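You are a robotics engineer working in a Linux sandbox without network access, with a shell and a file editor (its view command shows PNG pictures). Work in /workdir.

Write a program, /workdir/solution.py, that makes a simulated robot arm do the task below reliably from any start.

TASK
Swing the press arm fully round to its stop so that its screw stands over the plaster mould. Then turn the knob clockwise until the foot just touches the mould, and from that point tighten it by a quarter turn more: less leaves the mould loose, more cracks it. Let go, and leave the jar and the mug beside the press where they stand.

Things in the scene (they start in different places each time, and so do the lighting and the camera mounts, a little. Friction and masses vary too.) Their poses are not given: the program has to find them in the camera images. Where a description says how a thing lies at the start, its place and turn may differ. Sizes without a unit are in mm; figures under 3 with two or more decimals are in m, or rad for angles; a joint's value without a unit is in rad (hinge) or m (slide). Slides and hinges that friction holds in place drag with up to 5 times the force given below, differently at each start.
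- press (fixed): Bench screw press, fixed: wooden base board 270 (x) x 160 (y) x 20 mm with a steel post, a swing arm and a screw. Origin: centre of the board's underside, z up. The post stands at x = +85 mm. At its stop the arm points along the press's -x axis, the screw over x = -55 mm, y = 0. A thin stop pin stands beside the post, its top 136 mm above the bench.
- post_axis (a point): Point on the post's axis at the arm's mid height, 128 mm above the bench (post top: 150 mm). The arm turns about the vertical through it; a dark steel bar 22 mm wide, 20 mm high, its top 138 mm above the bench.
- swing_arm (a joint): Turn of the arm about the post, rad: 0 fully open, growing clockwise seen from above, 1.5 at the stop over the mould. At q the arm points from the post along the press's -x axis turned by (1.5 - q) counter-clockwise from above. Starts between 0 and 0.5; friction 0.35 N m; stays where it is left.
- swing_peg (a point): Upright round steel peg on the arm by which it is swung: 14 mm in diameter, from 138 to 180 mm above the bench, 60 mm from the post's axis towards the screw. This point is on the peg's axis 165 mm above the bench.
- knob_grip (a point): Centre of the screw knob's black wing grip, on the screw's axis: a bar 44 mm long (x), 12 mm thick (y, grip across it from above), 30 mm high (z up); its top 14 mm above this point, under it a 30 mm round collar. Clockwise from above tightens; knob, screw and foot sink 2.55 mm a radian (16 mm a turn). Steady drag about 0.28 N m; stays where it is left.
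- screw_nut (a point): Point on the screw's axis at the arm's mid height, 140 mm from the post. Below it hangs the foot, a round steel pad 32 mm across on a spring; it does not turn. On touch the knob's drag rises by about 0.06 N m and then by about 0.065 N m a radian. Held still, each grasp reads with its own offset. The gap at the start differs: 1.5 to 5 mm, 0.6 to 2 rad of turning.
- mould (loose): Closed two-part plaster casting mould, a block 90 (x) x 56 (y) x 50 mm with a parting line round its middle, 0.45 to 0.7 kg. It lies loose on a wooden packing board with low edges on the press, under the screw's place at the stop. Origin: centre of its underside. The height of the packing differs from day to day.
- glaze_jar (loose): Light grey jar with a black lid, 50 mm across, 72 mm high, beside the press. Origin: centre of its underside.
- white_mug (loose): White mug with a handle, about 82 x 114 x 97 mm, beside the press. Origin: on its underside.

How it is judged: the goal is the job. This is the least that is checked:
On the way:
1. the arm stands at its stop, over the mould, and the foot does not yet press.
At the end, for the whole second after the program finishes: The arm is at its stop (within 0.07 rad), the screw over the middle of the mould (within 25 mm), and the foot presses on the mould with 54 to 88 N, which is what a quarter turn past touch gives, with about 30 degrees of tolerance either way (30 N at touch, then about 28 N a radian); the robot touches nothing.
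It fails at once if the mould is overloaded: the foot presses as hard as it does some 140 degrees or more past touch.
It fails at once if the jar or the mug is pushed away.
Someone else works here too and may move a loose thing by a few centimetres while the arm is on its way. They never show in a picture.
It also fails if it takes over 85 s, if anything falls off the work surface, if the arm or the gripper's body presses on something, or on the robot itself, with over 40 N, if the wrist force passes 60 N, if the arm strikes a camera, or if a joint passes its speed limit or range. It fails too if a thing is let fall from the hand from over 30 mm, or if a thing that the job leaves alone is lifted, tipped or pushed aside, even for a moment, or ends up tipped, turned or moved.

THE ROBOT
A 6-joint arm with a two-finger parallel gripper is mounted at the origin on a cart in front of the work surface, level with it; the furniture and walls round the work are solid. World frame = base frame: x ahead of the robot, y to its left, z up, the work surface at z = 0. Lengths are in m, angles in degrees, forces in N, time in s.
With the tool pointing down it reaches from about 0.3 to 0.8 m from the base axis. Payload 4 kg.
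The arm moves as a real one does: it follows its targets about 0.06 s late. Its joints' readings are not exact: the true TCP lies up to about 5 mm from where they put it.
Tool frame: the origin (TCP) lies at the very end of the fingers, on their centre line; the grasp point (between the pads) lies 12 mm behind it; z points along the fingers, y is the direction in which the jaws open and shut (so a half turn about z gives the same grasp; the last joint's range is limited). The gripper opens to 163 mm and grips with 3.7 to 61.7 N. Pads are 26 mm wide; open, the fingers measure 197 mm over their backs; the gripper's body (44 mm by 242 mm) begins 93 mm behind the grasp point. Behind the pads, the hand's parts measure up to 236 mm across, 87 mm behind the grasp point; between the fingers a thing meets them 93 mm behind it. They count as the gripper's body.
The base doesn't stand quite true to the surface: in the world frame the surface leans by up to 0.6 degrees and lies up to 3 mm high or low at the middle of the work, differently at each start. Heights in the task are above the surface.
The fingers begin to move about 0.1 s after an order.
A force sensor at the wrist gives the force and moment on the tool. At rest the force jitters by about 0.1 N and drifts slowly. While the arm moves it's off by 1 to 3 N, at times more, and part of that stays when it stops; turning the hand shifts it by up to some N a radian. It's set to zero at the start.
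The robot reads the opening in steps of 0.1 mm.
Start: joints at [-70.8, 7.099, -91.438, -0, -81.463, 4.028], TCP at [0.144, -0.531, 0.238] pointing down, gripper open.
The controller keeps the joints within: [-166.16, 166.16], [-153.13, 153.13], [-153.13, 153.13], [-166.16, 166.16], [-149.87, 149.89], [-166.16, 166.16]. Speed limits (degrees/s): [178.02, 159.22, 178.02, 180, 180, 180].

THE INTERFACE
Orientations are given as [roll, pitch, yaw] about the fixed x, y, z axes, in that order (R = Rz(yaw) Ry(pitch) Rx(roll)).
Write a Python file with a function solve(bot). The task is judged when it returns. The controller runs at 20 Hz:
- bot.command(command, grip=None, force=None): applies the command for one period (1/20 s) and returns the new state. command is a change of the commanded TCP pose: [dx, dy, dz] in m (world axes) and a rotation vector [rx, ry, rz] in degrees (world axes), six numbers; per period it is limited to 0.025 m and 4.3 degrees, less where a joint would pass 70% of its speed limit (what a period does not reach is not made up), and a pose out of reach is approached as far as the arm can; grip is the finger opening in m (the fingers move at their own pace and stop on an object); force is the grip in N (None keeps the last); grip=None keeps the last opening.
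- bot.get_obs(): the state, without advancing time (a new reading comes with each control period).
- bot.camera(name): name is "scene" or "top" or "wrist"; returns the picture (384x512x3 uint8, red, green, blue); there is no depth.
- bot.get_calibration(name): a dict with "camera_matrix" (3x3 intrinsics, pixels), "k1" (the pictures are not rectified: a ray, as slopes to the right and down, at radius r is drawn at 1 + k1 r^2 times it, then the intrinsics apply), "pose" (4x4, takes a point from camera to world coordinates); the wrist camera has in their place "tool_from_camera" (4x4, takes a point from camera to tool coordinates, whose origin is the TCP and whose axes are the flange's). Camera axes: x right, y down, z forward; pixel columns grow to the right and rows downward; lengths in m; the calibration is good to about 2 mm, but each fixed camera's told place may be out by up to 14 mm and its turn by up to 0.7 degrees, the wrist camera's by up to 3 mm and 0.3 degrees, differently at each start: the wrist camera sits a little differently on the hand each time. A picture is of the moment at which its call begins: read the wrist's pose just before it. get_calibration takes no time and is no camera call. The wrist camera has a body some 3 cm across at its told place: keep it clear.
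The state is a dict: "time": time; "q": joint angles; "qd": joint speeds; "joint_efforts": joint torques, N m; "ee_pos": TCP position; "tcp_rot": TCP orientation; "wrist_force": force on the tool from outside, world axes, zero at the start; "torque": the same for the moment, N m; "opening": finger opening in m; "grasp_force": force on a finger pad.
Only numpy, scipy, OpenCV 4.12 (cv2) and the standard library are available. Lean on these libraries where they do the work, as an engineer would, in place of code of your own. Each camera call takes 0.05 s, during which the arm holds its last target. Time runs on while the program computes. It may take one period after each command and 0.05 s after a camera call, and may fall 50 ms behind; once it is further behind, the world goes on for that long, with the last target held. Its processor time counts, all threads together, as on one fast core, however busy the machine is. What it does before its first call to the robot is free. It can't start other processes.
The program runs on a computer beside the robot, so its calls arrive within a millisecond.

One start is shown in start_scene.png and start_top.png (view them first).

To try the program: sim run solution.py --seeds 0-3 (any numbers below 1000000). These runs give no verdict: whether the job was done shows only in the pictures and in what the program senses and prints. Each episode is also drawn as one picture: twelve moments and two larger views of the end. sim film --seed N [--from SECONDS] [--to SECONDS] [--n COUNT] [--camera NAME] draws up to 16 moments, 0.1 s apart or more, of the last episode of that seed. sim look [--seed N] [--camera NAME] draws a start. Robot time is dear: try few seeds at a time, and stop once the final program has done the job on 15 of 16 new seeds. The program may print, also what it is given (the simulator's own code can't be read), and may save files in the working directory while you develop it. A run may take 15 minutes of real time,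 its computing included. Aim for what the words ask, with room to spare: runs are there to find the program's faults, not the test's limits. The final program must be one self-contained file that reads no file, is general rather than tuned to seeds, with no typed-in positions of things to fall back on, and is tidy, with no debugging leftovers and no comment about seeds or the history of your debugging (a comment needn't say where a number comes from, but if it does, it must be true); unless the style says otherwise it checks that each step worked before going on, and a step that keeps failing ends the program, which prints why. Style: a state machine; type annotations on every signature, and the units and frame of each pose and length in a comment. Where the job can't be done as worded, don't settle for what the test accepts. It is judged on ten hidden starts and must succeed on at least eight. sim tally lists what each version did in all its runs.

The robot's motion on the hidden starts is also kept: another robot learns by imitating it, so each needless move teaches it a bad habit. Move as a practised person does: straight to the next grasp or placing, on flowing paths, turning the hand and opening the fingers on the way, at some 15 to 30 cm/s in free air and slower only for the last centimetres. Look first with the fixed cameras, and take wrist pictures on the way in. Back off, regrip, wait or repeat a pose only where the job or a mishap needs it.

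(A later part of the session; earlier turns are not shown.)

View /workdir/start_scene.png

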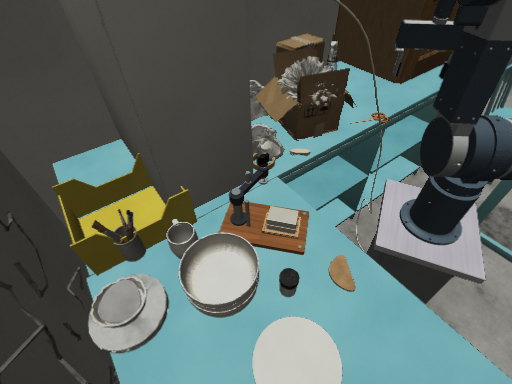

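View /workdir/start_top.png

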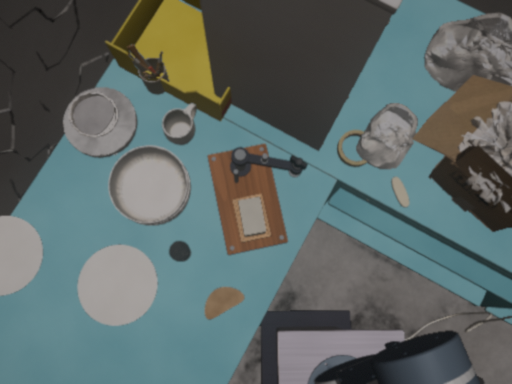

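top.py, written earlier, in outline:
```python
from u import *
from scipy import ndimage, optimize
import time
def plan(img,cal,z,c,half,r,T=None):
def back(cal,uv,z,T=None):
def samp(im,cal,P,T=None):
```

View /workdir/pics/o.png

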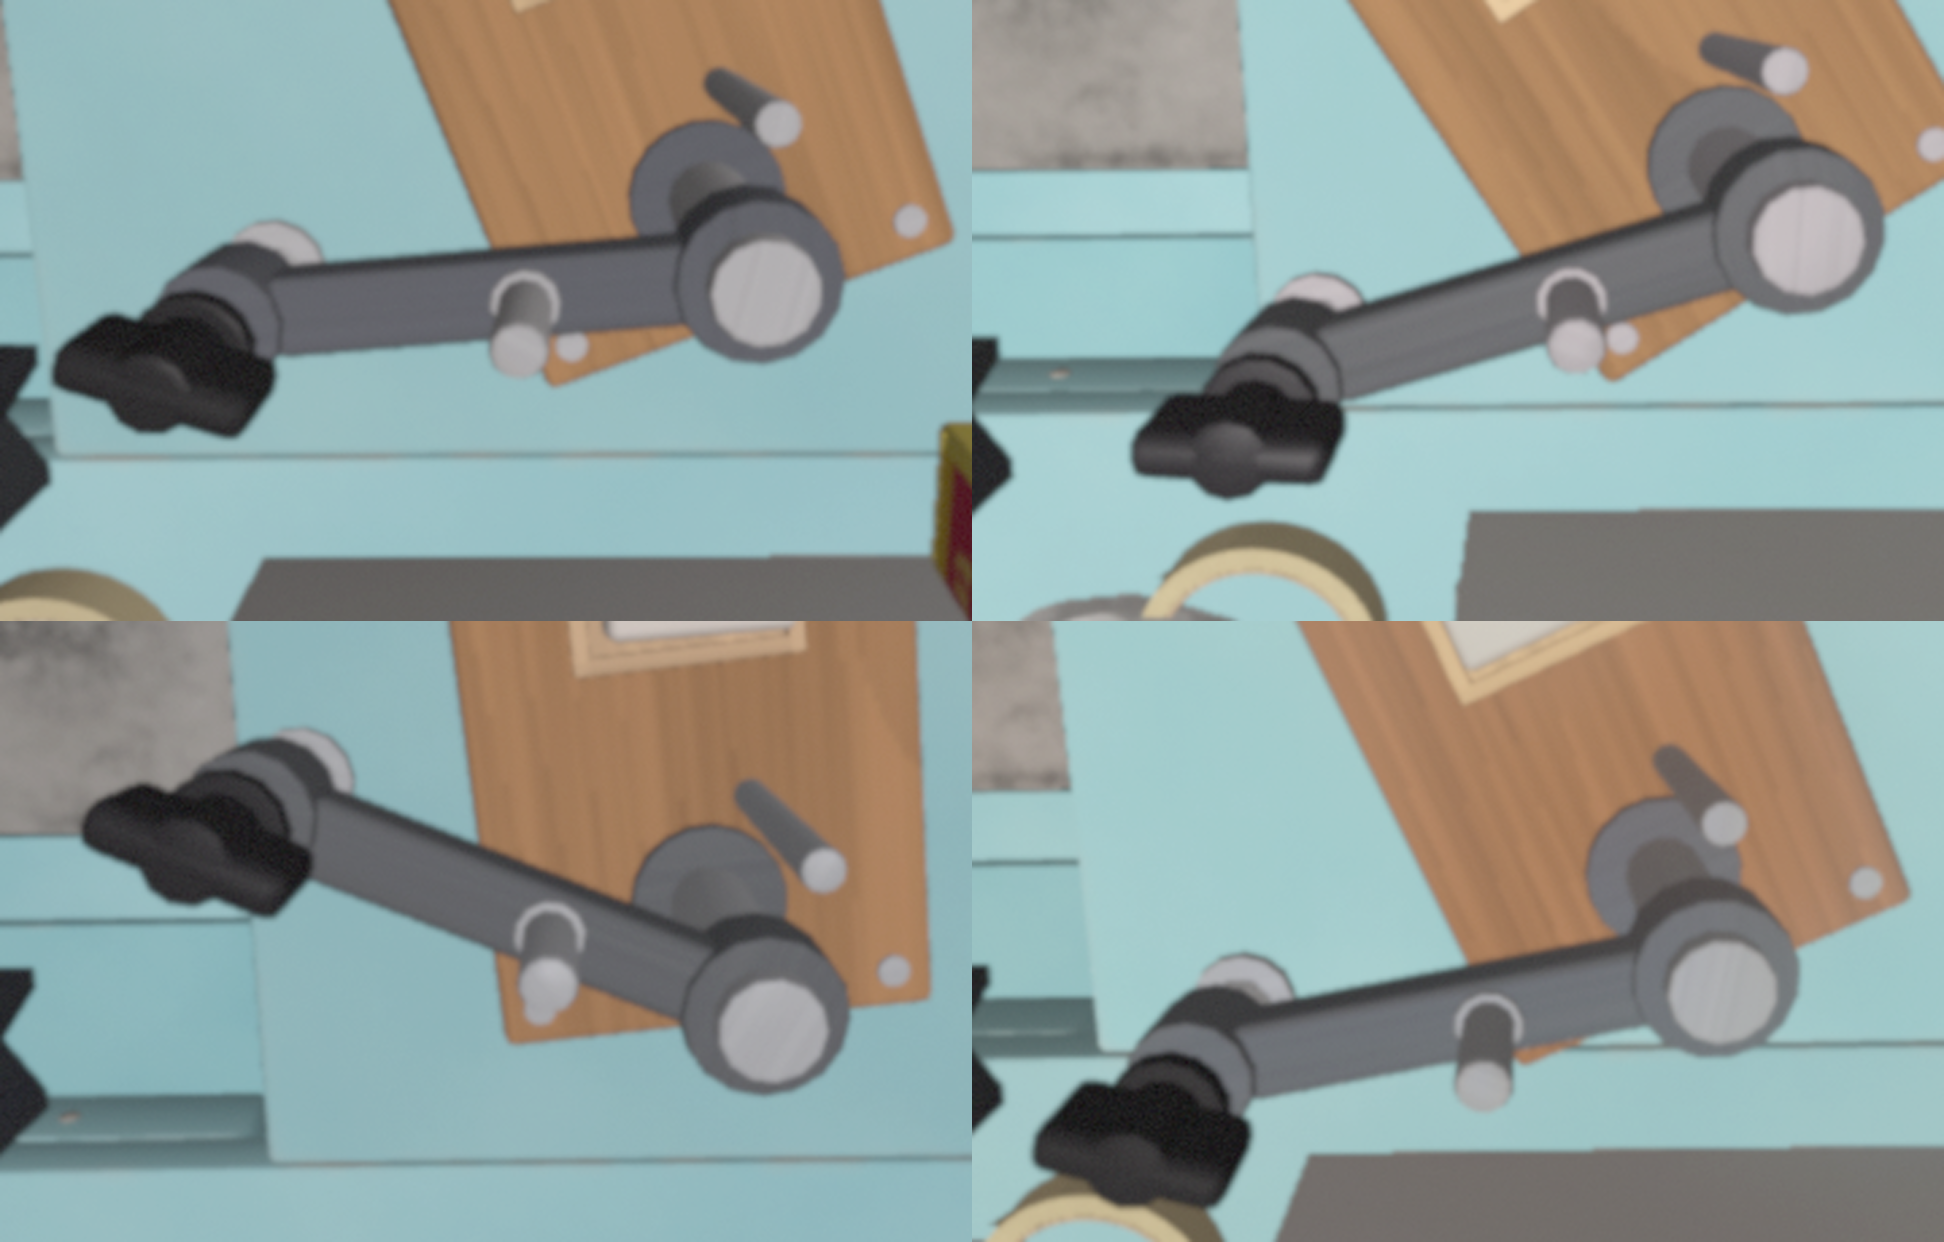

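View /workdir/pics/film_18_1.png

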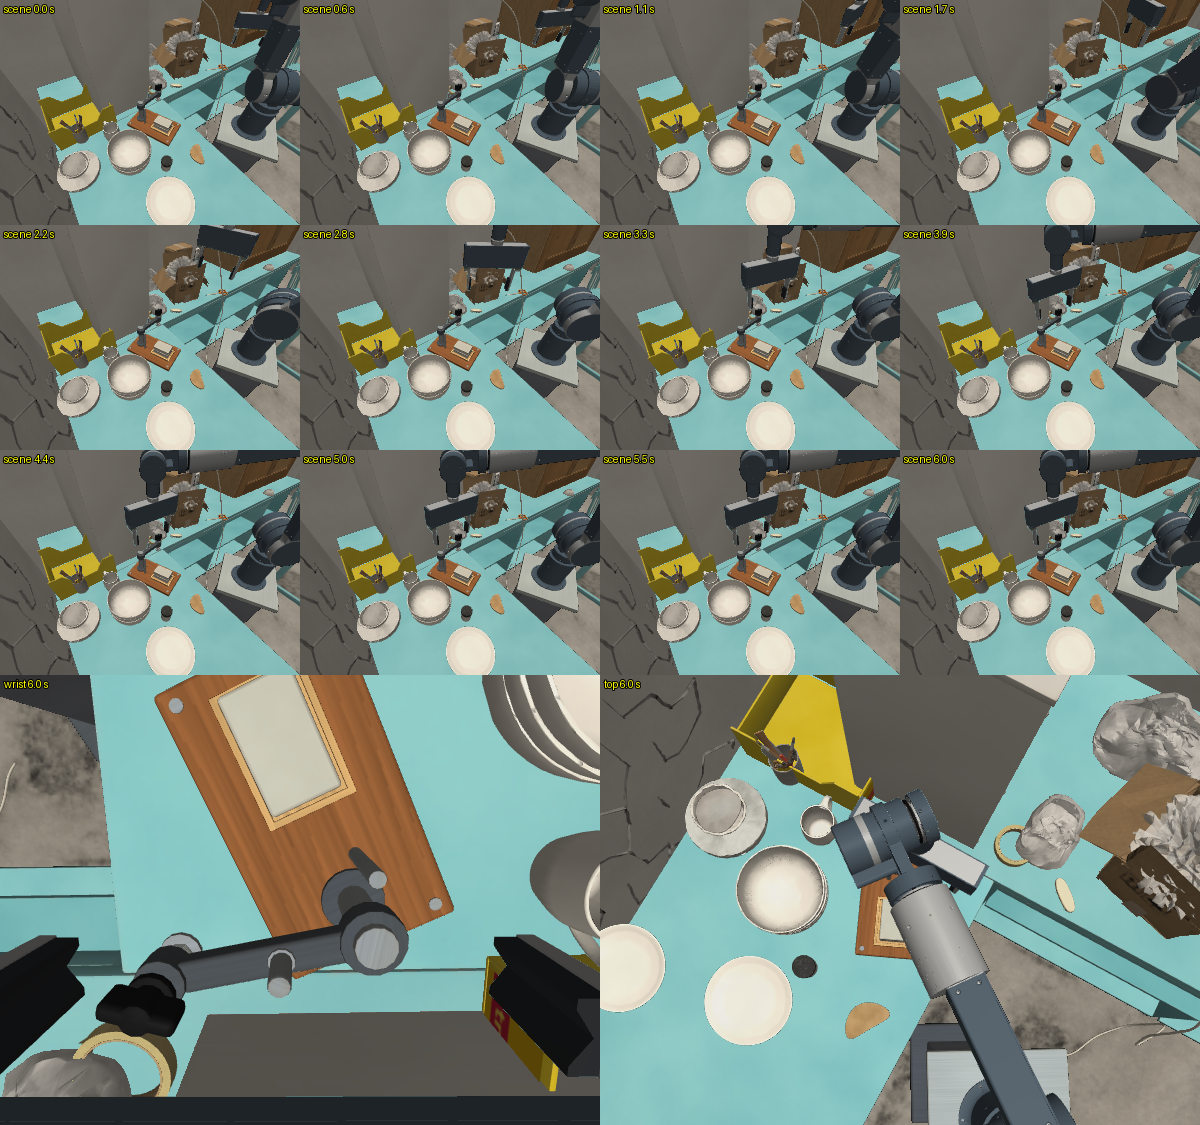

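```bash
cd /workdir; cat > wr.py <<'E'
from top import *
from scipy.spatial.transform import Rotation as Ro
def pose(o,cal):
    T=np.eye(4);T[:3,:3]=Ro.from_euler('xyz',o['tcp_rot'],degrees=True).as_matrix();T[:3,3]=o['ee_pos'];return T@np.array(cal['tool_from_camera'])
def disc(im,cal,T,z,c,half,r,r2):
    res=.0007
    a,P=plan(im,cal,z,c,half+r2,res,T)
    n=int(r2/res); g=np.hypot(*np.mgrid[-n:n+1,-n:n+1])*res
    k=np.clip((r-g)/res+.5,0,1).astype(np.float32); m=(g<=r2).astype(np.float32)
    w=k/k.sum()-(m-k)/(m-k).sum()
    s=cv2.matchTemplate(a,w,cv2.TM_CCORR); i,j=np.unravel_index(s.argmax(),s.shape)
    p=P[i+n,j+n]
    def f(x):
        t=np.linspace(0,2*np.pi,48,endpoint=False); d=np.c_[np.cos(t),np.sin(t),0*t]; C=np.array([*(p+x[:2]/1000),z])
        return -np.mean(np.sqrt(np.maximum(samp(im,cal,C+d*(r+x[2]/1000-.0008),T)-samp(im,cal,C+d*(r+x[2]/1000+.0008),T),0)+1))
    x=optimize.minimize(f,[0,0,0],method='Nelder-Mead',options=dict(initial_simplex=np.r_[np.zeros((1,3)),np.eye(3)*.7],xatol=.02)).x
    return p+x[:2]/1000,r*1000+x[2],s.max()
def knob_sil(cal,T,c,phi,top):
    R=np.array([[np.cos(phi),-np.sin(phi)],[np.sin(phi),np.cos(phi)]])
    b=[[*(c+R@[x,y]),top-z] for x in(-.022,.022) for y,z in((-.006,.003),(.006,.003),(-.006,.03),(.006,.03),(0,0))]
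    return cv2.convexHull(proj(cal,np.array(b),T).astype(np.float32))
if __name__=='__main__':
 L=[]
 for f in sorted(glob.glob('d/w*')):
    d=pickle.load(open(f,'rb'));cal=d['wrist_cal'];c,a,post0,q=d['est'];print(f,post0.round(4),np.degrees(a).round(1),q.round(2))
    for o,img in d['pics'][1:]:
        T=pose(o,cal); im=img.min(2).astype(np.float32)
        post,r,s=disc(im,cal,T,.15,post0,.04,.014,.02)
        t=a+np.pi+1.5-q
        peg,r2,s2=disc(im,cal,T,.18,post+.06*np.array([np.cos(t),np.sin(t)]),.012,.007,.0095)
        ax=np.array([np.cos(a),np.sin(a)]);ay=np.array([-ax[1],ax[0]])
        pin,r3,s3=disc(im,cal,T,.136,post-.035*ax+.018*ay,.012,.006,.009)
        u=peg-post;t=np.arctan2(u[1],u[0])
        print(o['ee_pos'].round(3),(post*1000).round(1),r.round(2),s.round(),'peg',(1000*np.linalg.norm(u)).round(1),(a+np.pi+1.5-t)%(2*np.pi)//.001/1000,r2.round(2),s2.round(),'pin',(np.array([(pin-post)@ax,(pin-post)@ay])*1000).round(1),r3.round(1))
        kc=post+.14*u/np.linalg.norm(u); blk=img.max(2)<.55*np.median(samp(img.max(2),cal,np.array([[*(post+u*k),.138] for k in np.linspace(1.3,1.9,9)]),T))
        best=[]
        for top in np.arange(.17,.23,.002):
          for phi in t+np.radians(np.arange(-90,90,3)):
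            m=np.zeros(blk.shape,np.uint8);cv2.fillConvexPoly(m,(knob_sil(cal,T,kc,phi,top)*16).astype(np.int32),1,shift=4)
            best.append((2*blk[m>0].sum()-m.sum(),top,phi))
        s,top,phi=max(best);print('     knob',round(top,3),np.degrees(phi-t).round())
        v=img.copy();v[blk]=(0,0,160);cv2.polylines(v,[(knob_sil(cal,T,kc,phi,top)*16).astype(np.int32)],True,(255,0,0),1,shift=4);L.append(v)
 cv2.imwrite('pics/o.png',np.vstack([np.hstack(L[i:i+4]) for i in range(0,len(L),4)])[:,:,::-1])
E
python3 wr.py
```

View /workdir/pics/o.png

```text
d/w269350.pkl [0.5836 0.2678] -9.3 0.21
[0.43  0.136 0.326] [568.5 267.4] 13.35 61.0 peg 59.6 0.206 5.98 35.0 pin [-35.8  17.4] 5.7
     knob 0.184 -24.0
[0.483 0.199 0.29 ] [569.5 267.4] 13.26 60.0 peg 59.6 0.206 6.03 34.0 pin [-35.7  17.3] 5.6
     knob 0.186 -21.0
[0.521 0.222 0.257] [570.1 266.8] 13.24 64.0 peg 59.3 0.207 5.87 30.0 pin [-35.8  17.4] 5.6
     knob 0.186 -21.0
[0.538 0.223 0.24 ] [570.1 266.5] 13.25 67.0 peg 59.1 0.207 6.0 38.0 pin [-35.7  17.4] 5.5
     knob 0.186 -21.0
d/w271919.pkl [0.5399 0.1783] 2.9 0.21
[0.403 0.056 0.326] [533.7 194.2] 13.24 64.0 peg 59.6 0.21 5.93 34.0 pin [-35.6  17.5] 5.6
     knob 0.184 -21.0
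[0.453 0.11  0.29 ] [534.5 194. ] 13.22 63.0 peg 59.4 0.212 5.99 39.0 pin [-35.6  17.6] 5.6
     knob 0.186 -21.0
[0.49  0.128 0.257] [535.1 193.8] 13.18 67.0 peg 59.2 0.212 5.87 37.0 pin [-35.6  17.5] 5.5
     knob 0.186 -18.0
[0.506 0.129 0.24 ] [535.3 193.6] 13.17 70.0 peg 59.1 0.215 5.87 41.0 pin [-35.6  17.5] 5.6
     knob 0.186 -18.0
d/w288979.pkl [0.5322 0.1949] -24.7 0.4
[0.367 0.088 0.326] [523.3 198.6] 13.4 59.0 peg 59.8 0.397 6.24 60.0 pin [-36.4  17.3] 5.7
     knob 0.18 -3.0
[0.413 0.146 0.289] [524.5 198.6] 13.41 58.0 peg 59.9 0.402 6.18 52.0 pin [-36.3  17.1] 5.7
     knob 0.186 0.0
[0.449 0.166 0.257] [525.  198.2] 13.41 59.0 peg 59.7 0.403 6.15 57.0 pin [-36.5  17.2] 5.7
     knob 0.188 0.0
[0.465 0.167 0.24 ] [525.1 198.1] 13.4 61.0 peg 59.9 0.397 6.37 61.0 pin [-36.4  17.3] 5.6
     knob 0.186 0.0
d/w290308.pkl [0.5707 0.2348] -6.0 0.15
[0.425 0.106 0.328] [576.7 219.6] 13.22 46.0 peg 59.3 0.148 5.76 27.0 pin [-35.7  17.4] 5.6
     knob 0.186 -30.0
[0.478 0.166 0.292] [578.5 219.2] 13.16 45.0 peg 59.1 0.149 5.73 24.0 pin [-35.8  17.4] 5.5
     knob 0.188 -27.0
[0.515 0.187 0.257] [579.2 218.9] 13.18 48.0 peg 59.0 0.153 5.7 24.0 pin [-35.9  17.3] 5.5
     knob 0.188 -24.0
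[0.531 0.188 0.24 ] [579.3 218.7] 13.14 49.0 peg 58.9 0.152 5.7 25.0 pin [-35.9  17.3] 5.5
     knob 0.188 -27.0
```

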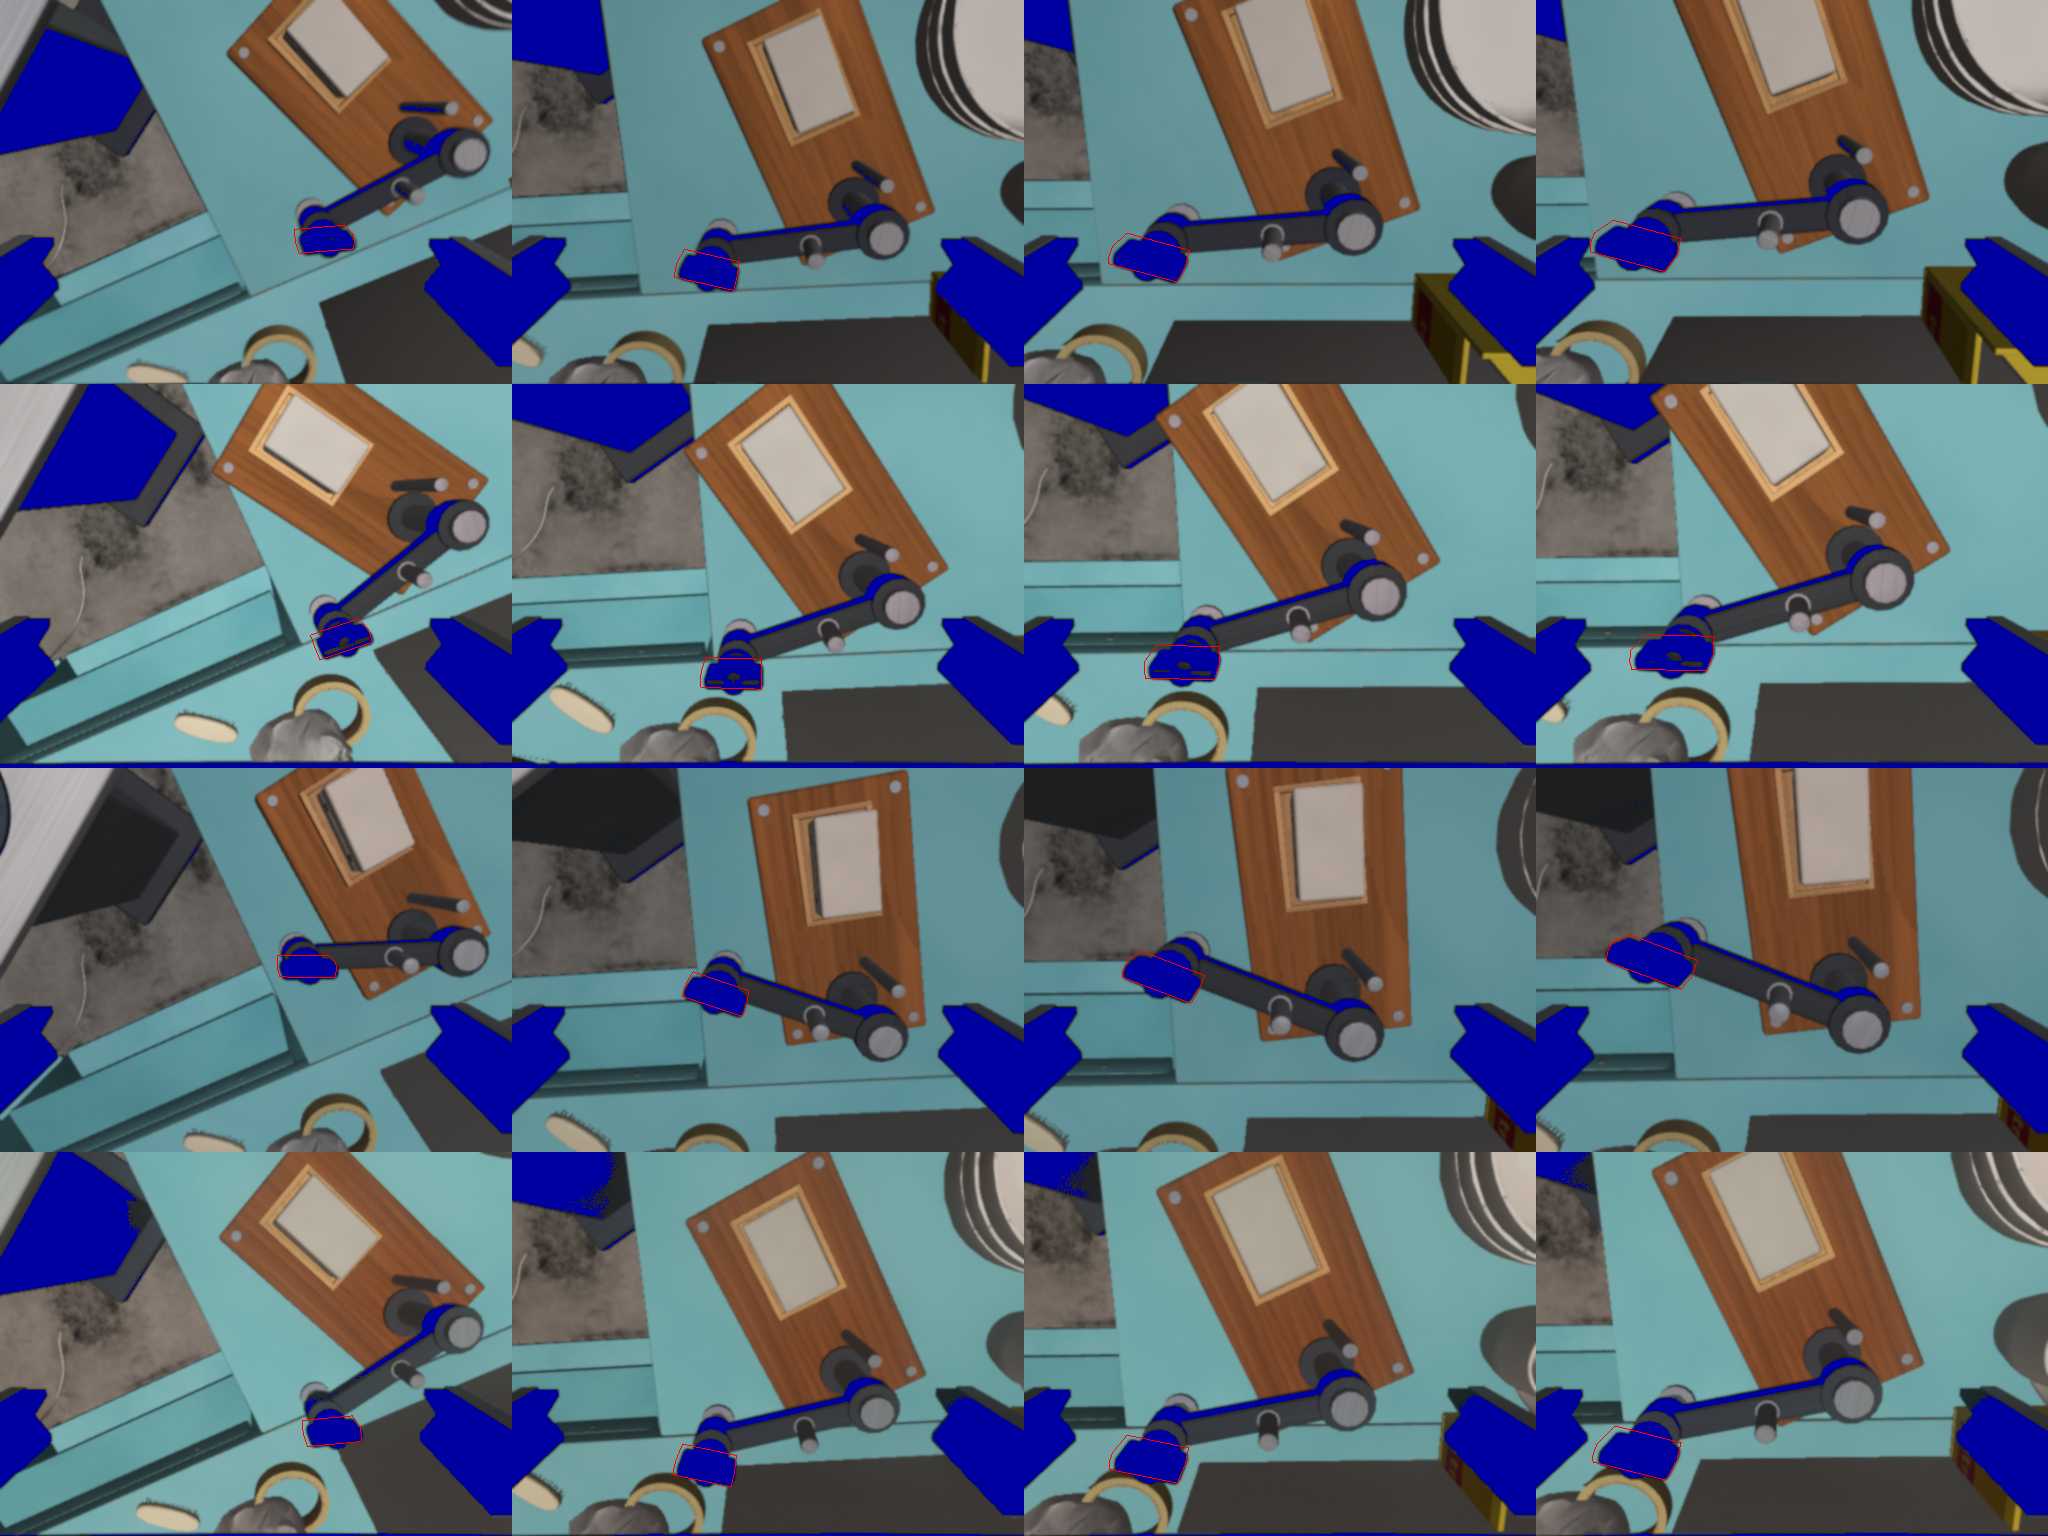

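```bash
cd /workdir; cat > solution.py <<'E'
"""Swing a bench press's arm to its stop, then screw it a quarter turn past touch.

Unless a comment says otherwise, lengths are in m, angles in rad, forces in N and moments
in N m, and points are in the world frame (x ahead of the robot, y to its left, z up).
A heading is an angle about world z, counter-clockwise from world x. A "height" is above
the bench.
"""
from __future__ import annotations

from dataclasses import dataclass, replace
from enum import Enum, auto
from typing import Any, Callable, Iterator

import cv2
import numpy as np
from scipy import interpolate, ndimage, optimize
from scipy.spatial.transform import Rotation

Array = np.ndarray

# The press: lengths and heights in m.
BOARD_SIZE = (0.270, 0.160)
BOARD_HEIGHT = 0.020
POST_FROM_CENTRE = 0.085            # along the press's x axis
POST_HEIGHT, POST_CAP_RADIUS, POST_HUB_RADIUS = 0.150, 0.0134, 0.020
PEG_REACH, SCREW_REACH = 0.060, 0.140   # from the post's axis
PEG_HEIGHT, PEG_WIDTH, PEG_CAP_RADIUS = 0.180, 0.014, 0.0062
ARM_HEIGHT = 0.138
MOULD_SIZE = (0.090, 0.056)
MOULD_HEIGHT = 0.080                # its top, roughly: the packing differs
WING_SIZE = (0.044, 0.012, 0.030)
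WING_HEIGHTS = np.arange(0.178, 0.201, 0.002)   # heights at which its top is looked for
SCREW_LEAD = 0.00255                # m/rad
FULL_SWING = 1.5                    # rad

# The robot.
PERIOD = 0.05                       # s
BODY_HALF = (0.022, 0.121)          # m, the gripper's body along tool x and y
WRIST_LIMIT = np.radians(164.0)     # the last joint's usable range, either way
SPEED, ACCELERATION = 0.28, 0.6     # m/s, m/s^2 in free air
TURN_SPEED, TURN_ACCELERATION = np.radians(82.0), np.radians(300.0)   # rad/s, rad/s^2

# The grasps.
CRUISE_HEIGHT = 0.38                # m, what the path to the press bends up towards
PEG_GRASP_HEIGHT = 0.156            # m, of the TCP
PEG_LEAN = np.radians(6.0)          # keeps the wrist's housing off the wall behind the press
WING_GRASP_DEPTH = 0.021            # m, of the TCP below the wing's top
READY_OPENING = 0.036               # m
GRIP_FORCE = 60.0


class StepFailed(Exception):
    """A step did not have its expected result."""


def along(heading: float | Array) -> Array:
    """Horizontal unit vector(s), world frame, with the given heading(s)."""
    return np.stack([np.cos(heading), np.sin(heading), np.zeros_like(heading)], axis=-1)


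def heading_of(vector: Array) -> float:
    """Heading of a world vector."""
    return float(np.arctan2(vector[1], vector[0]))


def at_z(point: Array, z: float) -> Array:
    """The world point(s) with z replaced."""
    return np.concatenate([point[..., :2], np.full(point.shape[:-1] + (1,), z)], axis=-1)


def nearest_turn(angle: float, near: float, period: float = 2 * np.pi) -> float:
    """The angle, shifted by whole periods to lie as close to `near` as it can."""
    return angle + period * round((near - angle) / period)


def smoothstep(x: float) -> float:
    """Rises smoothly from 0 to 1 as x goes from 0 to 1."""
    x = min(max(x, 0.0), 1.0)
    return x * x * (3 - 2 * x)


# ------------------------------------------------------------------------------ seeing

@dataclass
class View:
    """A picture and the camera that took it."""
    rgb: Array
    matrix: Array       # intrinsics, pixels
    k1: float
    pose: Array         # 4x4, camera to world, m

    def project(self, points: Array) -> Array:
        """Pixels (column, row) of world points."""
        local = (points - self.pose[:3, 3]) @ self.pose[:3, :3]
        slope = local[..., :2] / local[..., 2:]
        slope = slope * (1 + self.k1 * (slope ** 2).sum(-1, keepdims=True))
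        return slope * np.diag(self.matrix)[:2] + self.matrix[:2, 2]

    def on_plane(self, pixels: Array, z: float) -> Array:
        """World points at the given z that are drawn at the pixels (n x 2)."""
        slopes = cv2.undistortPoints(pixels.reshape(-1, 1, 2).astype(float), self.matrix,
                                     np.array([self.k1, 0.0, 0.0, 0.0]))[:, 0]
        rays = np.c_[slopes, np.ones(len(slopes))] @ self.pose[:3, :3].T
        return self.slide(self.pose[:3, 3] + rays, z)

    def slide(self, points: Array, z: float) -> Array:
        """World points moved along their lines of sight to the given z."""
        eye = self.pose[:3, 3]
        return eye + (points - eye) * (z - eye[2]) / (points[..., 2:] - eye[2])

    def sample(self, image: Array, points: Array) -> Array:
        """Values of a one-channel image at world points."""
        pixels = self.project(points)
        return ndimage.map_coordinates(image, [pixels[..., 1], pixels[..., 0]], output=float,
                                       order=1, mode="nearest")

    def plan(self, image: Array, centre: Array, half: float, cell: float) -> tuple[Array, Array]:
        """The image redrawn on a level square round a world point, and each cell's world point."""
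        ticks = np.arange(-half, half, cell)
        x, y = np.meshgrid(ticks, ticks)
        points = centre + np.stack([x, y, np.zeros_like(x)], axis=-1)
        pixels = self.project(points).astype(np.float32)
        return cv2.remap(image, pixels, None, cv2.INTER_LINEAR,
                         borderMode=cv2.BORDER_REPLICATE), points


@dataclass
class Press:
    """What is known of the press."""
    post: Array             # m, world: where the post's axis meets the bench
    stop: float             # heading of the arm at its stop
    arm: float              # heading of the arm now
    wing: float = 0.0       # heading of the knob's wing less that of the arm
    wing_top: float = 0.0   # m, height of the wing's top

    def on_arm(self, reach: float, height: float, heading: float | None = None) -> Array:
        """World point `reach` out along the arm (as it stands, or at `heading`), at a height."""
        return self.post + reach * along(self.arm if heading is None else heading) + [0, 0, height]


def find_press(view: View) -> Press:
    """Find the press in the top picture: the wooden board, its mould end and the dark arm."""
    red, green, blue = cv2.split(view.rgb.astype(np.float32))
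    wood = (red > 1.5 * blue) & (red > 1.2 * green) & (red > 30)
    boards = []
    for outline in cv2.findContours(wood.astype(np.uint8), cv2.RETR_EXTERNAL,
                                    cv2.CHAIN_APPROX_NONE)[0]:
        if len(outline) > 60:
            edge_mm = 1000 * view.on_plane(outline, BOARD_HEIGHT)[:, :2]
            centre_mm, size_mm, degrees = cv2.minAreaRect(edge_mm.astype(np.float32))
            misfit = np.abs(np.sort(size_mm)[::-1] / 1000 - BOARD_SIZE).sum()
            boards.append((misfit, centre_mm, degrees + 90 * (size_mm[0] < size_mm[1])))
    if not boards or min(boards)[0] > 0.05:
        raise StepFailed("no board of the press's size in the top picture")
    _, centre_mm, degrees = min(boards)
    centre = np.array([*centre_mm, 0.0]) / 1000

    ends = np.radians([degrees, degrees + 180])
    mould_places = at_z(centre + (SCREW_REACH - POST_FROM_CENTRE) * along(ends), MOULD_HEIGHT)
    stop = float(ends[view.sample(cv2.blur(blue, (9, 9)), mould_places).argmax()])
    post = centre - POST_FROM_CENTRE * along(stop)

    headings = stop + np.arange(0.0, FULL_SWING + 0.2, 0.01)
    spokes = post + along(headings)[:, None] * np.linspace(0.08, 0.15, 15)[:, None]
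    brightness = view.sample(np.maximum(red, green), at_z(spokes, ARM_HEIGHT)).mean(axis=1)
    return Press(post, stop, float(headings[ndimage.gaussian_filter1d(brightness, 3).argmin()]))


def find_wall(view: View, press: Press) -> Array:
    """Outline (n x 3, world, on the bench) of the large dark grey wall behind the press."""
    plan, points = view.plan(view.rgb, press.post, 0.30, 0.004)
    _, saturation, value = cv2.split(cv2.cvtColor(plan, cv2.COLOR_RGB2HSV))
    dark = (saturation < 70) & (value < 0.64 * np.percentile(value, 70))
    solid = cv2.morphologyEx(dark.astype(np.uint8), cv2.MORPH_OPEN, np.ones((13, 13), np.uint8))
    outlines = cv2.findContours(solid, cv2.RETR_EXTERNAL, cv2.CHAIN_APPROX_NONE)[0]
    if not outlines:
        return np.empty((0, 3))
    columns, rows = max(outlines, key=cv2.contourArea)[:, 0].T
    return points[rows, columns]


def find_cap(view: View, steel: Array, guess: Array, search: float, radius: float,
             surround: float) -> Array:
    """World centre of a bright level disc within `search` of the world point `guess`."""
    cell = 0.0008
    plan, points = view.plan(steel, guess, search + surround, cell)
    n = int(surround / cell)
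    distance = cell * np.hypot(*np.mgrid[-n:n + 1, -n:n + 1])
    disc = np.clip((radius - distance) / cell + 0.5, 0, 1)
    ring = (distance <= surround) - disc
    contrast = cv2.matchTemplate(plan, (disc / disc.sum() - ring / ring.sum()).astype(np.float32),
                                 cv2.TM_CCORR)
    _, best, _, (column, row) = cv2.minMaxLoc(contrast)
    if best < 10:
        raise StepFailed("the post or the peg does not show in the wrist picture")
    centre = points[row + n, column + n]

    # Fit a circle to the steepest fall in brightness along each spoke.
    spokes = along(np.linspace(0, 2 * np.pi, 40, endpoint=False))
    radii = radius + np.linspace(-0.003, 0.003, 41)
    profiles = view.sample(steel, centre + spokes[:, None] * radii[:, None])
    rim = radii[ndimage.gaussian_filter1d(profiles, 3, order=1, mode="nearest").argmin(axis=1)]
    design = np.c_[spokes[:, :2], np.ones(len(spokes))]
    fit_mm = optimize.least_squares(lambda x: design @ x - 1000 * rim, [0, 0, 1000 * radius],
                                    jac=lambda x: design, loss="cauchy", f_scale=0.3,
                                    max_nfev=12).x
    return centre + at_z(fit_mm / 1000, 0.0)


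def refine_press(view: View, press: Press) -> Press:
    """Place the post and the arm from a wrist picture. The peg's reach gives the bench's z."""
    steel = np.minimum(view.rgb[..., 0], view.rgb[..., 2]).astype(np.float32)
    post = find_cap(view, steel, at_z(press.post, POST_HEIGHT), 0.04,
                    POST_CAP_RADIUS, POST_HUB_RADIUS)
    peg = find_cap(view, steel, at_z(post + PEG_REACH * along(press.arm), PEG_HEIGHT), 0.008,
                   PEG_CAP_RADIUS, 1.5 * PEG_CAP_RADIUS)

    def span(bench_z: float) -> Array:
        return view.slide(peg, bench_z + PEG_HEIGHT) - view.slide(post, bench_z + POST_HEIGHT)

    levels = np.linspace(-0.014, 0.014, 57)
    bench_z = float(min(levels, key=lambda z: abs(np.hypot(*span(z)[:2]) - PEG_REACH)))
    if abs(bench_z) > 0.013:
        raise StepFailed("the peg is not at its distance from the post in the wrist picture")
    return replace(press, post=at_z(view.slide(post, bench_z + POST_HEIGHT), bench_z),
                   arm=nearest_turn(heading_of(span(bench_z)), press.arm))


def find_wing(view: View, press: Press) -> Press:
    """Find the turn and the height of the knob's wing by fitting its black silhouette."""
    value = cv2.max(cv2.max(view.rgb[..., 0], view.rgb[..., 1]), view.rgb[..., 2])
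    bar = np.array([press.on_arm(reach, ARM_HEIGHT) for reach in np.linspace(0.08, 0.11, 9)])
    threshold = 0.55 * np.median(view.sample(value, bar))
    middle = view.project(press.on_arm(SCREW_REACH, WING_HEIGHTS.mean() - WING_SIZE[2] / 2))
    side = 160
    black = cv2.getRectSubPix(value, (side, side), tuple(middle)) < threshold
    votes = np.where(black, 1.0, -1.0).astype(np.float32)
    length, width, height = WING_SIZE
    corners = np.array([[x * length / 2, y, z] for x in (-1, 1)      # m, knob frame, top at z = 0
                        for y, z in ((0, 0), (-width / 2, -0.004), (width / 2, -0.004),
                                     (-width / 2, -height), (width / 2, -height))])

    def score(turn: float, top: float) -> float:
        """Black less other pixels inside the silhouette."""
        turned = corners @ Rotation.from_rotvec([0, 0, press.arm + turn]).as_matrix().T
        pixels = view.project(press.on_arm(SCREW_REACH, top) + turned) - middle + (side - 1) / 2
        mask = np.zeros((side, side), np.uint8)
        cv2.fillConvexPoly(mask, cv2.convexHull((16 * pixels).astype(np.int32)), 1, shift=4)
        return cv2.mean(votes, mask)[0] * cv2.countNonZero(mask)

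    turn = max(np.radians(np.arange(-90, 90, 6)), key=lambda t: score(t, WING_HEIGHTS.mean()))
    top = max(WING_HEIGHTS, key=lambda h: score(turn, h))
    turn = max(turn + np.radians(np.arange(-8, 9)), key=lambda t: score(t, top))
    if score(turn, top) < 300:
        raise StepFailed("the knob does not show in the wrist picture")
    return replace(press, wing=float(turn), wing_top=float(top))


# ------------------------------------------------------------------------------ moving

@dataclass
class Pose:
    """A pose of the hand, fingers down."""
    point: Array        # m, world: the TCP
    yaw: float          # heading of tool x (the camera's side); counts whole turns
    lean: float = 0.0   # rad, about the jaws' axis: the wrist tips towards the camera's side

    def rotation(self) -> Rotation:
        """Tool to world."""
        return Rotation.from_euler("xyz", [np.pi, self.lean, self.yaw])


def ramp(distance: float, speed: float, speed_up: float, slow_down: float) -> Array:
    """Share of a distance covered after each period, under a trapezoid of speed."""
    distance = max(abs(distance), 1e-6)
    peak = min(speed, np.sqrt(2 * distance / (1 / speed_up + 1 / slow_down)))
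    total = distance / peak + peak / speed_up / 2 + peak / slow_down / 2
    times = np.arange(PERIOD / 2, total + PERIOD / 2, PERIOD)
    speeds = np.minimum(np.minimum(speed_up * times, slow_down * (total - times)), peak)
    covered = np.cumsum(np.maximum(speeds, 1e-9))
    return covered / covered[-1]


def stretch(shares: Array, count: int) -> Array:
    """A ramp slowed down to last `count` periods."""
    return np.interp(np.arange(1, count + 1) / count, np.linspace(0, 1, len(shares) + 1),
                     np.r_[0.0, shares])


def flowing_path(start: Pose, bends: list[Array], end: Pose, turn_from: int = 0,
                 turn_margin: int = 0) -> list[Pose]:
    """One pose a period along the Bezier curve with the world points `bends` as inner controls.

    The hand turns on the way: from period `turn_from` until `turn_margin` periods before the end.
    """
    controls = np.array([start.point, *bends, end.point])
    curve = interpolate.BPoly(controls[:, None], [0, 1])(np.linspace(0, 1, 200))
    arc = np.r_[0.0, np.cumsum(np.linalg.norm(np.diff(curve, axis=0), axis=1))]
    moves = ramp(arc[-1], SPEED, ACCELERATION, ACCELERATION / 2)
    turns = ramp(end.yaw - start.yaw, TURN_SPEED, TURN_ACCELERATION, TURN_ACCELERATION)
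    count = max(len(moves), turn_from + len(turns) + turn_margin)
    points = interpolate.make_interp_spline(arc / arc[-1], curve, k=1)(stretch(moves, count))
    turns = np.r_[np.zeros(turn_from), stretch(turns, count - turn_from - turn_margin),
                  np.ones(turn_margin)]
    return [Pose(point, start.yaw + share * (end.yaw - start.yaw),
                 start.lean + share * (end.lean - start.lean))
            for point, share in zip(points, turns)]


class Hand:
    """The robot, commanded by absolute poses."""

    def __init__(self, bot: Any) -> None:
        self.bot = bot
        self.state = bot.get_obs()
        self.target = Pose(np.array(self.state["ee_pos"]), np.radians(self.state["tcp_rot"][2]))
        self.force_zero = np.zeros(3)       # N, world

    def step(self, pose: Pose, grip: float | None = None, force: float | None = None) -> None:
        """Command a nearby pose for one period; `grip` is the opening in m."""
        turn = (pose.rotation() * self.target.rotation().inv()).as_rotvec(degrees=True)
        self.state = self.bot.command([*(pose.point - self.target.point), *turn], grip, force)
        self.target = pose

    def look(self, name: str) -> View:
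        """Take a picture with the named camera."""
        calibration = self.bot.get_calibration(name)
        if name == "wrist":
            state = self.bot.get_obs()
            tool = np.eye(4)                # tool to world
            tool[:3, :3] = Rotation.from_euler("xyz", state["tcp_rot"], degrees=True).as_matrix()
            tool[:3, 3] = state["ee_pos"]
            pose = tool @ calibration["tool_from_camera"]
        else:
            pose = np.array(calibration["pose"])
        return View(self.bot.camera(name), np.array(calibration["camera_matrix"]),
                    calibration["k1"], pose)

    def tare(self) -> None:
        """Take the present force as zero; the hand must be touching nothing."""
        self.force_zero = np.array(self.state["wrist_force"])

    def force(self) -> Array:
        """Force on the hand since the last tare, world frame."""
        return np.array(self.state["wrist_force"]) - self.force_zero

    def yaw(self) -> float:
        """Measured heading of tool x."""
        return nearest_turn(np.radians(self.state["tcp_rot"][2]), self.target.yaw)

    def wrist_angle(self, point: Array, yaw: float) -> float:
        """The last joint's angle if the TCP stood at a nearby world point with the given yaw."""
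        base_turn = heading_of(point) - heading_of(self.state["ee_pos"])
        return np.radians(self.state["q"][5]) + base_turn - (yaw - self.yaw())

    def free_step(self, pose: Pose, grip: float | None = None) -> None:
        """A step that should meet nothing."""
        self.step(pose, grip)
        if np.linalg.norm(self.force()) > 22.0:
            raise StepFailed("the hand met something on its way")

    def give(self, wanted: Array, gain: float) -> Array:
        """World shift, m, by which to yield this period so that the force on the hand nears `wanted`."""
        return np.clip(gain * (self.force() - wanted), -0.001, 0.001)

    def grasp(self, width: float) -> None:
        """Close on a fixed thing `width` across, letting it centre the hand between the jaws."""
        self.tare()
        jaws = along(self.target.yaw + np.pi / 2)
        for _ in range(40):
            shift = jaws * (self.give(np.zeros(3), 4e-5) @ jaws)
            self.step(replace(self.target, point=self.target.point + shift), 0.0, GRIP_FORCE)
            if self.state["grasp_force"] > 0.8 * GRIP_FORCE and abs(self.force() @ jaws) < 5.0:
                break
        if abs(self.state["opening"] - width) > 0.008:
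            raise StepFailed(f"the fingers closed to {1000 * self.state['opening']:.0f} mm "
                             f"on a thing of {1000 * width:.0f} mm")

    def release(self) -> None:
        """Open the fingers, until they are clear of what they held."""
        held = self.state["opening"]
        for _ in range(20):
            self.step(self.target, READY_OPENING)
            if self.state["opening"] > min(held + 0.006, READY_OPENING - 0.002):
                self.tare()
                return
        raise StepFailed("the fingers did not open")


def peg_grasp_yaw(hand: Hand, press: Press, wall: Array) -> float:
    """The yaw at which the gripper's body keeps best clear of the wall all through the swing."""
    peg = press.on_arm(PEG_REACH, 0.0)
    yaws = heading_of(peg) + np.radians(np.arange(155, 85, -5))     # camera on the robot's side
    if not len(wall):
        return float(yaws[0])
    swings = np.linspace(0, press.stop - press.arm, 8)
    offsets = wall - (press.post + PEG_REACH * along(press.arm + swings))[:, None]
    turned = yaws[:, None] + swings
    outside = [np.abs(np.einsum("swk,ysk->ysw", offsets, along(turned + axis * np.pi / 2))) - half
               for axis, half in enumerate(BODY_HALF)]
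    clearance = np.hypot(*np.maximum(outside, 0)).min(axis=(1, 2))
    return float(yaws[np.minimum(clearance, 0.04).argmax()])


# ------------------------------------------------------------------------------ the job

class State(Enum):
    SURVEY = auto()
    REACH_PEG = auto()
    GRASP_PEG = auto()
    SWING = auto()
    REACH_KNOB = auto()
    GRASP_KNOB = auto()
    TURN = auto()
    LET_GO = auto()
    DONE = auto()


class Job:
    """The state machine: each state's method does its step, checks it and names the next."""

    def __init__(self, bot: Any) -> None:
        self.hand = Hand(bot)

    def survey(self) -> State:
        view = self.hand.look("top")
        self.press = find_press(view)
        self.peg_yaw = peg_grasp_yaw(self.hand, self.press, find_wall(view, self.press))
        print(self.press, np.degrees(self.peg_yaw))
        return State.REACH_PEG

    def reach_peg(self) -> State:
        hand = self.hand
        start, peg = hand.target, self.press.on_arm(PEG_REACH, PEG_GRASP_HEIGHT)
        bends = [at_z(start.point + 0.25 * (peg - start.point), CRUISE_HEIGHT),
                 at_z(peg + 0.16 * along(self.peg_yaw), CRUISE_HEIGHT),
                 at_z(peg, 0.30), at_z(peg, 0.25)]
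        path = flowing_path(start, bends, Pose(peg, self.peg_yaw, PEG_LEAN), turn_margin=14)
        picture = next(i for i, pose in enumerate(path) if np.linalg.norm(pose.point - peg) < 0.14)
        for pose in path[:picture]:
            hand.free_step(pose)
        view = hand.look("wrist")
        hand.free_step(path[picture], READY_OPENING)
        self.press = refine_press(view, self.press)
        hand.free_step(path[picture + 1])
        self.press = find_wing(view, self.press)
        print(self.press)
        correction = self.press.on_arm(PEG_REACH, PEG_GRASP_HEIGHT) - peg
        for i, pose in enumerate(path[picture + 2:], 1):
            hand.free_step(replace(pose, point=pose.point + smoothstep(i / 8) * correction))
        return State.GRASP_PEG

    def grasp_peg(self) -> State:
        self.hand.grasp(PEG_WIDTH)
        return State.SWING

    def swing(self) -> State:
        hand, press = self.hand, self.press
        speed, drags = 0.0, []
        while True:
            left = press.arm - press.stop
            speed = min(speed + 0.15, 1.0, max(0.1, np.sqrt(2 * 1.5 * max(left - 0.07, 0))))
            turn = speed * PERIOD
            outward = along(press.arm)
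            give = hand.give(np.zeros(3), 3e-5)
            shift = outward * (give @ outward) + [0, 0, give[2]]
            press.arm -= turn
            hand.step(replace(hand.target, yaw=hand.target.yaw - turn,
                              point=hand.target.point + shift + PEG_REACH * (along(press.arm) - outward)))
            drag = hand.force() @ along(press.arm + np.pi / 2)
            if left > 0.1:
                drags.append(drag)
            elif drag > np.median(drags[-8:]) + 12:
                break
            if left < -0.15 or drag > 48:
                raise StepFailed("no stop")
        print("stop", left, drag, np.median(drags[-8:]))
        press.post = at_z(np.array(hand.state["ee_pos"]) - PEG_REACH * along(press.arm), press.post[2])
        print(press)
        hand.release()
        return State.REACH_KNOB

    def reach_knob(self) -> State:
        hand, press = self.hand, self.press
        grip = press.on_arm(SCREW_REACH, press.wing_top - WING_GRASP_DEPTH)
        lowest = hand.target.yaw + hand.wrist_angle(grip, hand.target.yaw) + WRIST_LIMIT
        yaw = min(nearest_turn(press.arm + press.wing, lowest - np.pi / 2 + 0.2, np.pi), lowest)
        up = [at_z(hand.target.point, grip[2] + 0.06), at_z(grip, grip[2] + 0.06)]
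        for pose in flowing_path(hand.target, [up[0], up[0], up[1], up[1]], Pose(grip, yaw), 3, 5):
            hand.free_step(pose)
        return State.GRASP_KNOB

    def grasp_knob(self) -> State:
        self.hand.grasp(WING_SIZE[1])
        return State.TURN

    def turn(self) -> State:
        hand = self.hand
        speed = 0.0
        y0 = hand.target.yaw
        while y0 - hand.target.yaw < 2.9:
            speed = min(speed + 0.2, 0.6)
            turn = speed * PERIOD
            shift = hand.give(np.zeros(3), 3e-5) - [0, 0, SCREW_LEAD * turn]
            hand.step(Pose(hand.target.point + shift, hand.target.yaw - turn))
        return State.LET_GO

    def let_go(self) -> State:
        hand = self.hand
        hand.release()
        for pose in flowing_path(hand.target, [], replace(hand.target, point=hand.target.point + [0, 0, 0.06])):
            hand.free_step(pose)
        return State.DONE

    def run(self) -> None:
        state = State.SURVEY
        while state is not State.DONE:
            print(state, self.hand.state["time"])
            try:
                state = getattr(self, state.name.lower())()
            except StepFailed as error:
                print(f"Stopped in {state.name}: {error}")
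                return


def solve(bot: Any) -> None:
    Job(bot).run()
E
cat > wrap.txt <<'E'

_solve=solve
def solve(bot):
    import pickle,sys
    log=[];pics=[]
    class B:
        def command(s,c,grip=None,force=None):
            o=bot.command(c,grip,force)
            f=sys._getframe(1);n=[]
            while f and len(n)<5: n.append(f.f_code.co_name);f=f.f_back
            log.append((list(c),grip,o,n));return o
        def get_obs(s): return bot.get_obs()
        def get_calibration(s,n): return bot.get_calibration(n)
        def camera(s,n):
            o=bot.get_obs();im=bot.camera(n);pics.append((n,o,im,bot.get_calibration(n)));return im
    try: _solve(B())
    finally:
        k=int(bot.get_calibration('top')['pose'][0][3]*1e6);print('log',k)
        pickle.dump(dict(log=log,pics=pics),open(f'd/r{k}.pkl','wb'))
E
cat solution.py wrap.txt > dbg.py; sim run dbg.py --seeds 0-1
```

```text
seed 0: ran (16.35 s, 0.05 s of it while the program computed)
  peaks (forces smoothed over 0.04 s; joint_speed as a share of its limit): {'wrist_N': 24.19, 'joint_speed': 0.39}
  printed:
    State.SURVEY 0.0
    Press(post=array([0.53219418, 0.19487104, 0.        ]), stop=2.7108929262967285, arm=3.8108929262967286, wing=0.0, wing_top=0.0) 173.0014572356792
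    State.REACH_PEG 0.0
    Press(post=array([ 0.5245721 ,  0.19851677, -0.001     ]), stop=2.7108929262967285, arm=3.811444577946451, wing=-0.0349065850398866, wing_top=0.186)
    State.GRASP_PEG 4.1
    State.SWING 4.4
    stop -0.043948372850011186 21.557391659572136 8.907611201346132
    Press(post=array([ 0.5222705 ,  0.19171084, -0.001     ]), stop=2.7108929262967285, arm=np.float64(2.6619445534467174), wing=-0.0349065850398866, wing_top=0.186)
    State.REACH_KNOB 7.2
    State.GRASP_KNOB 8.5
    State.TURN 9.1
    State.LET_GO 14.0
    log 288979
seed 1: ran (16.38 s, 0.18 s of it while the program computed)
  peaks (forces smoothed over 0.04 s; joint_speed as a share of its limit): {'wrist_N': 14.98, 'joint_speed': 0.42}
  printed:
    State.SURVEY 0.0
    Press(post=array([0.5706715 , 0.23483691, 0.        ]), stop=3.036906587457923, arm=4.386906587457923, wing=0.0, wing_top=0.0) 172.88702875275786
    State.REACH_PEG 0.0
    Press(post=array([ 0.58067292,  0.21917786, -0.0045    ]), stop=3.036906587457923, arm=4.391654072610571, wing=-0.5061454830783555, wing_top=0.188)
    State.GRASP_PEG 4.3833
    State.SWING 4.6833
    stop -0.013441921083906738 12.155147447252338 -1.038996738611979
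    Press(post=array([ 0.58083874,  0.21740187, -0.0045    ]), stop=3.036906587457923, arm=np.float64(3.0184646663740162), wing=-0.5061454830783555, wing_top=0.188)
    State.REACH_KNOB 7.4333
    State.GRASP_KNOB 8.7833
    State.TURN 9.1833
    State.LET_GO 14.0833
    log 290308
seed 0 drawn, picture: /workdir/pics/film_20_0.png
seed 1 drawn, picture: /workdir/pics/film_20_1.png
2 run
```

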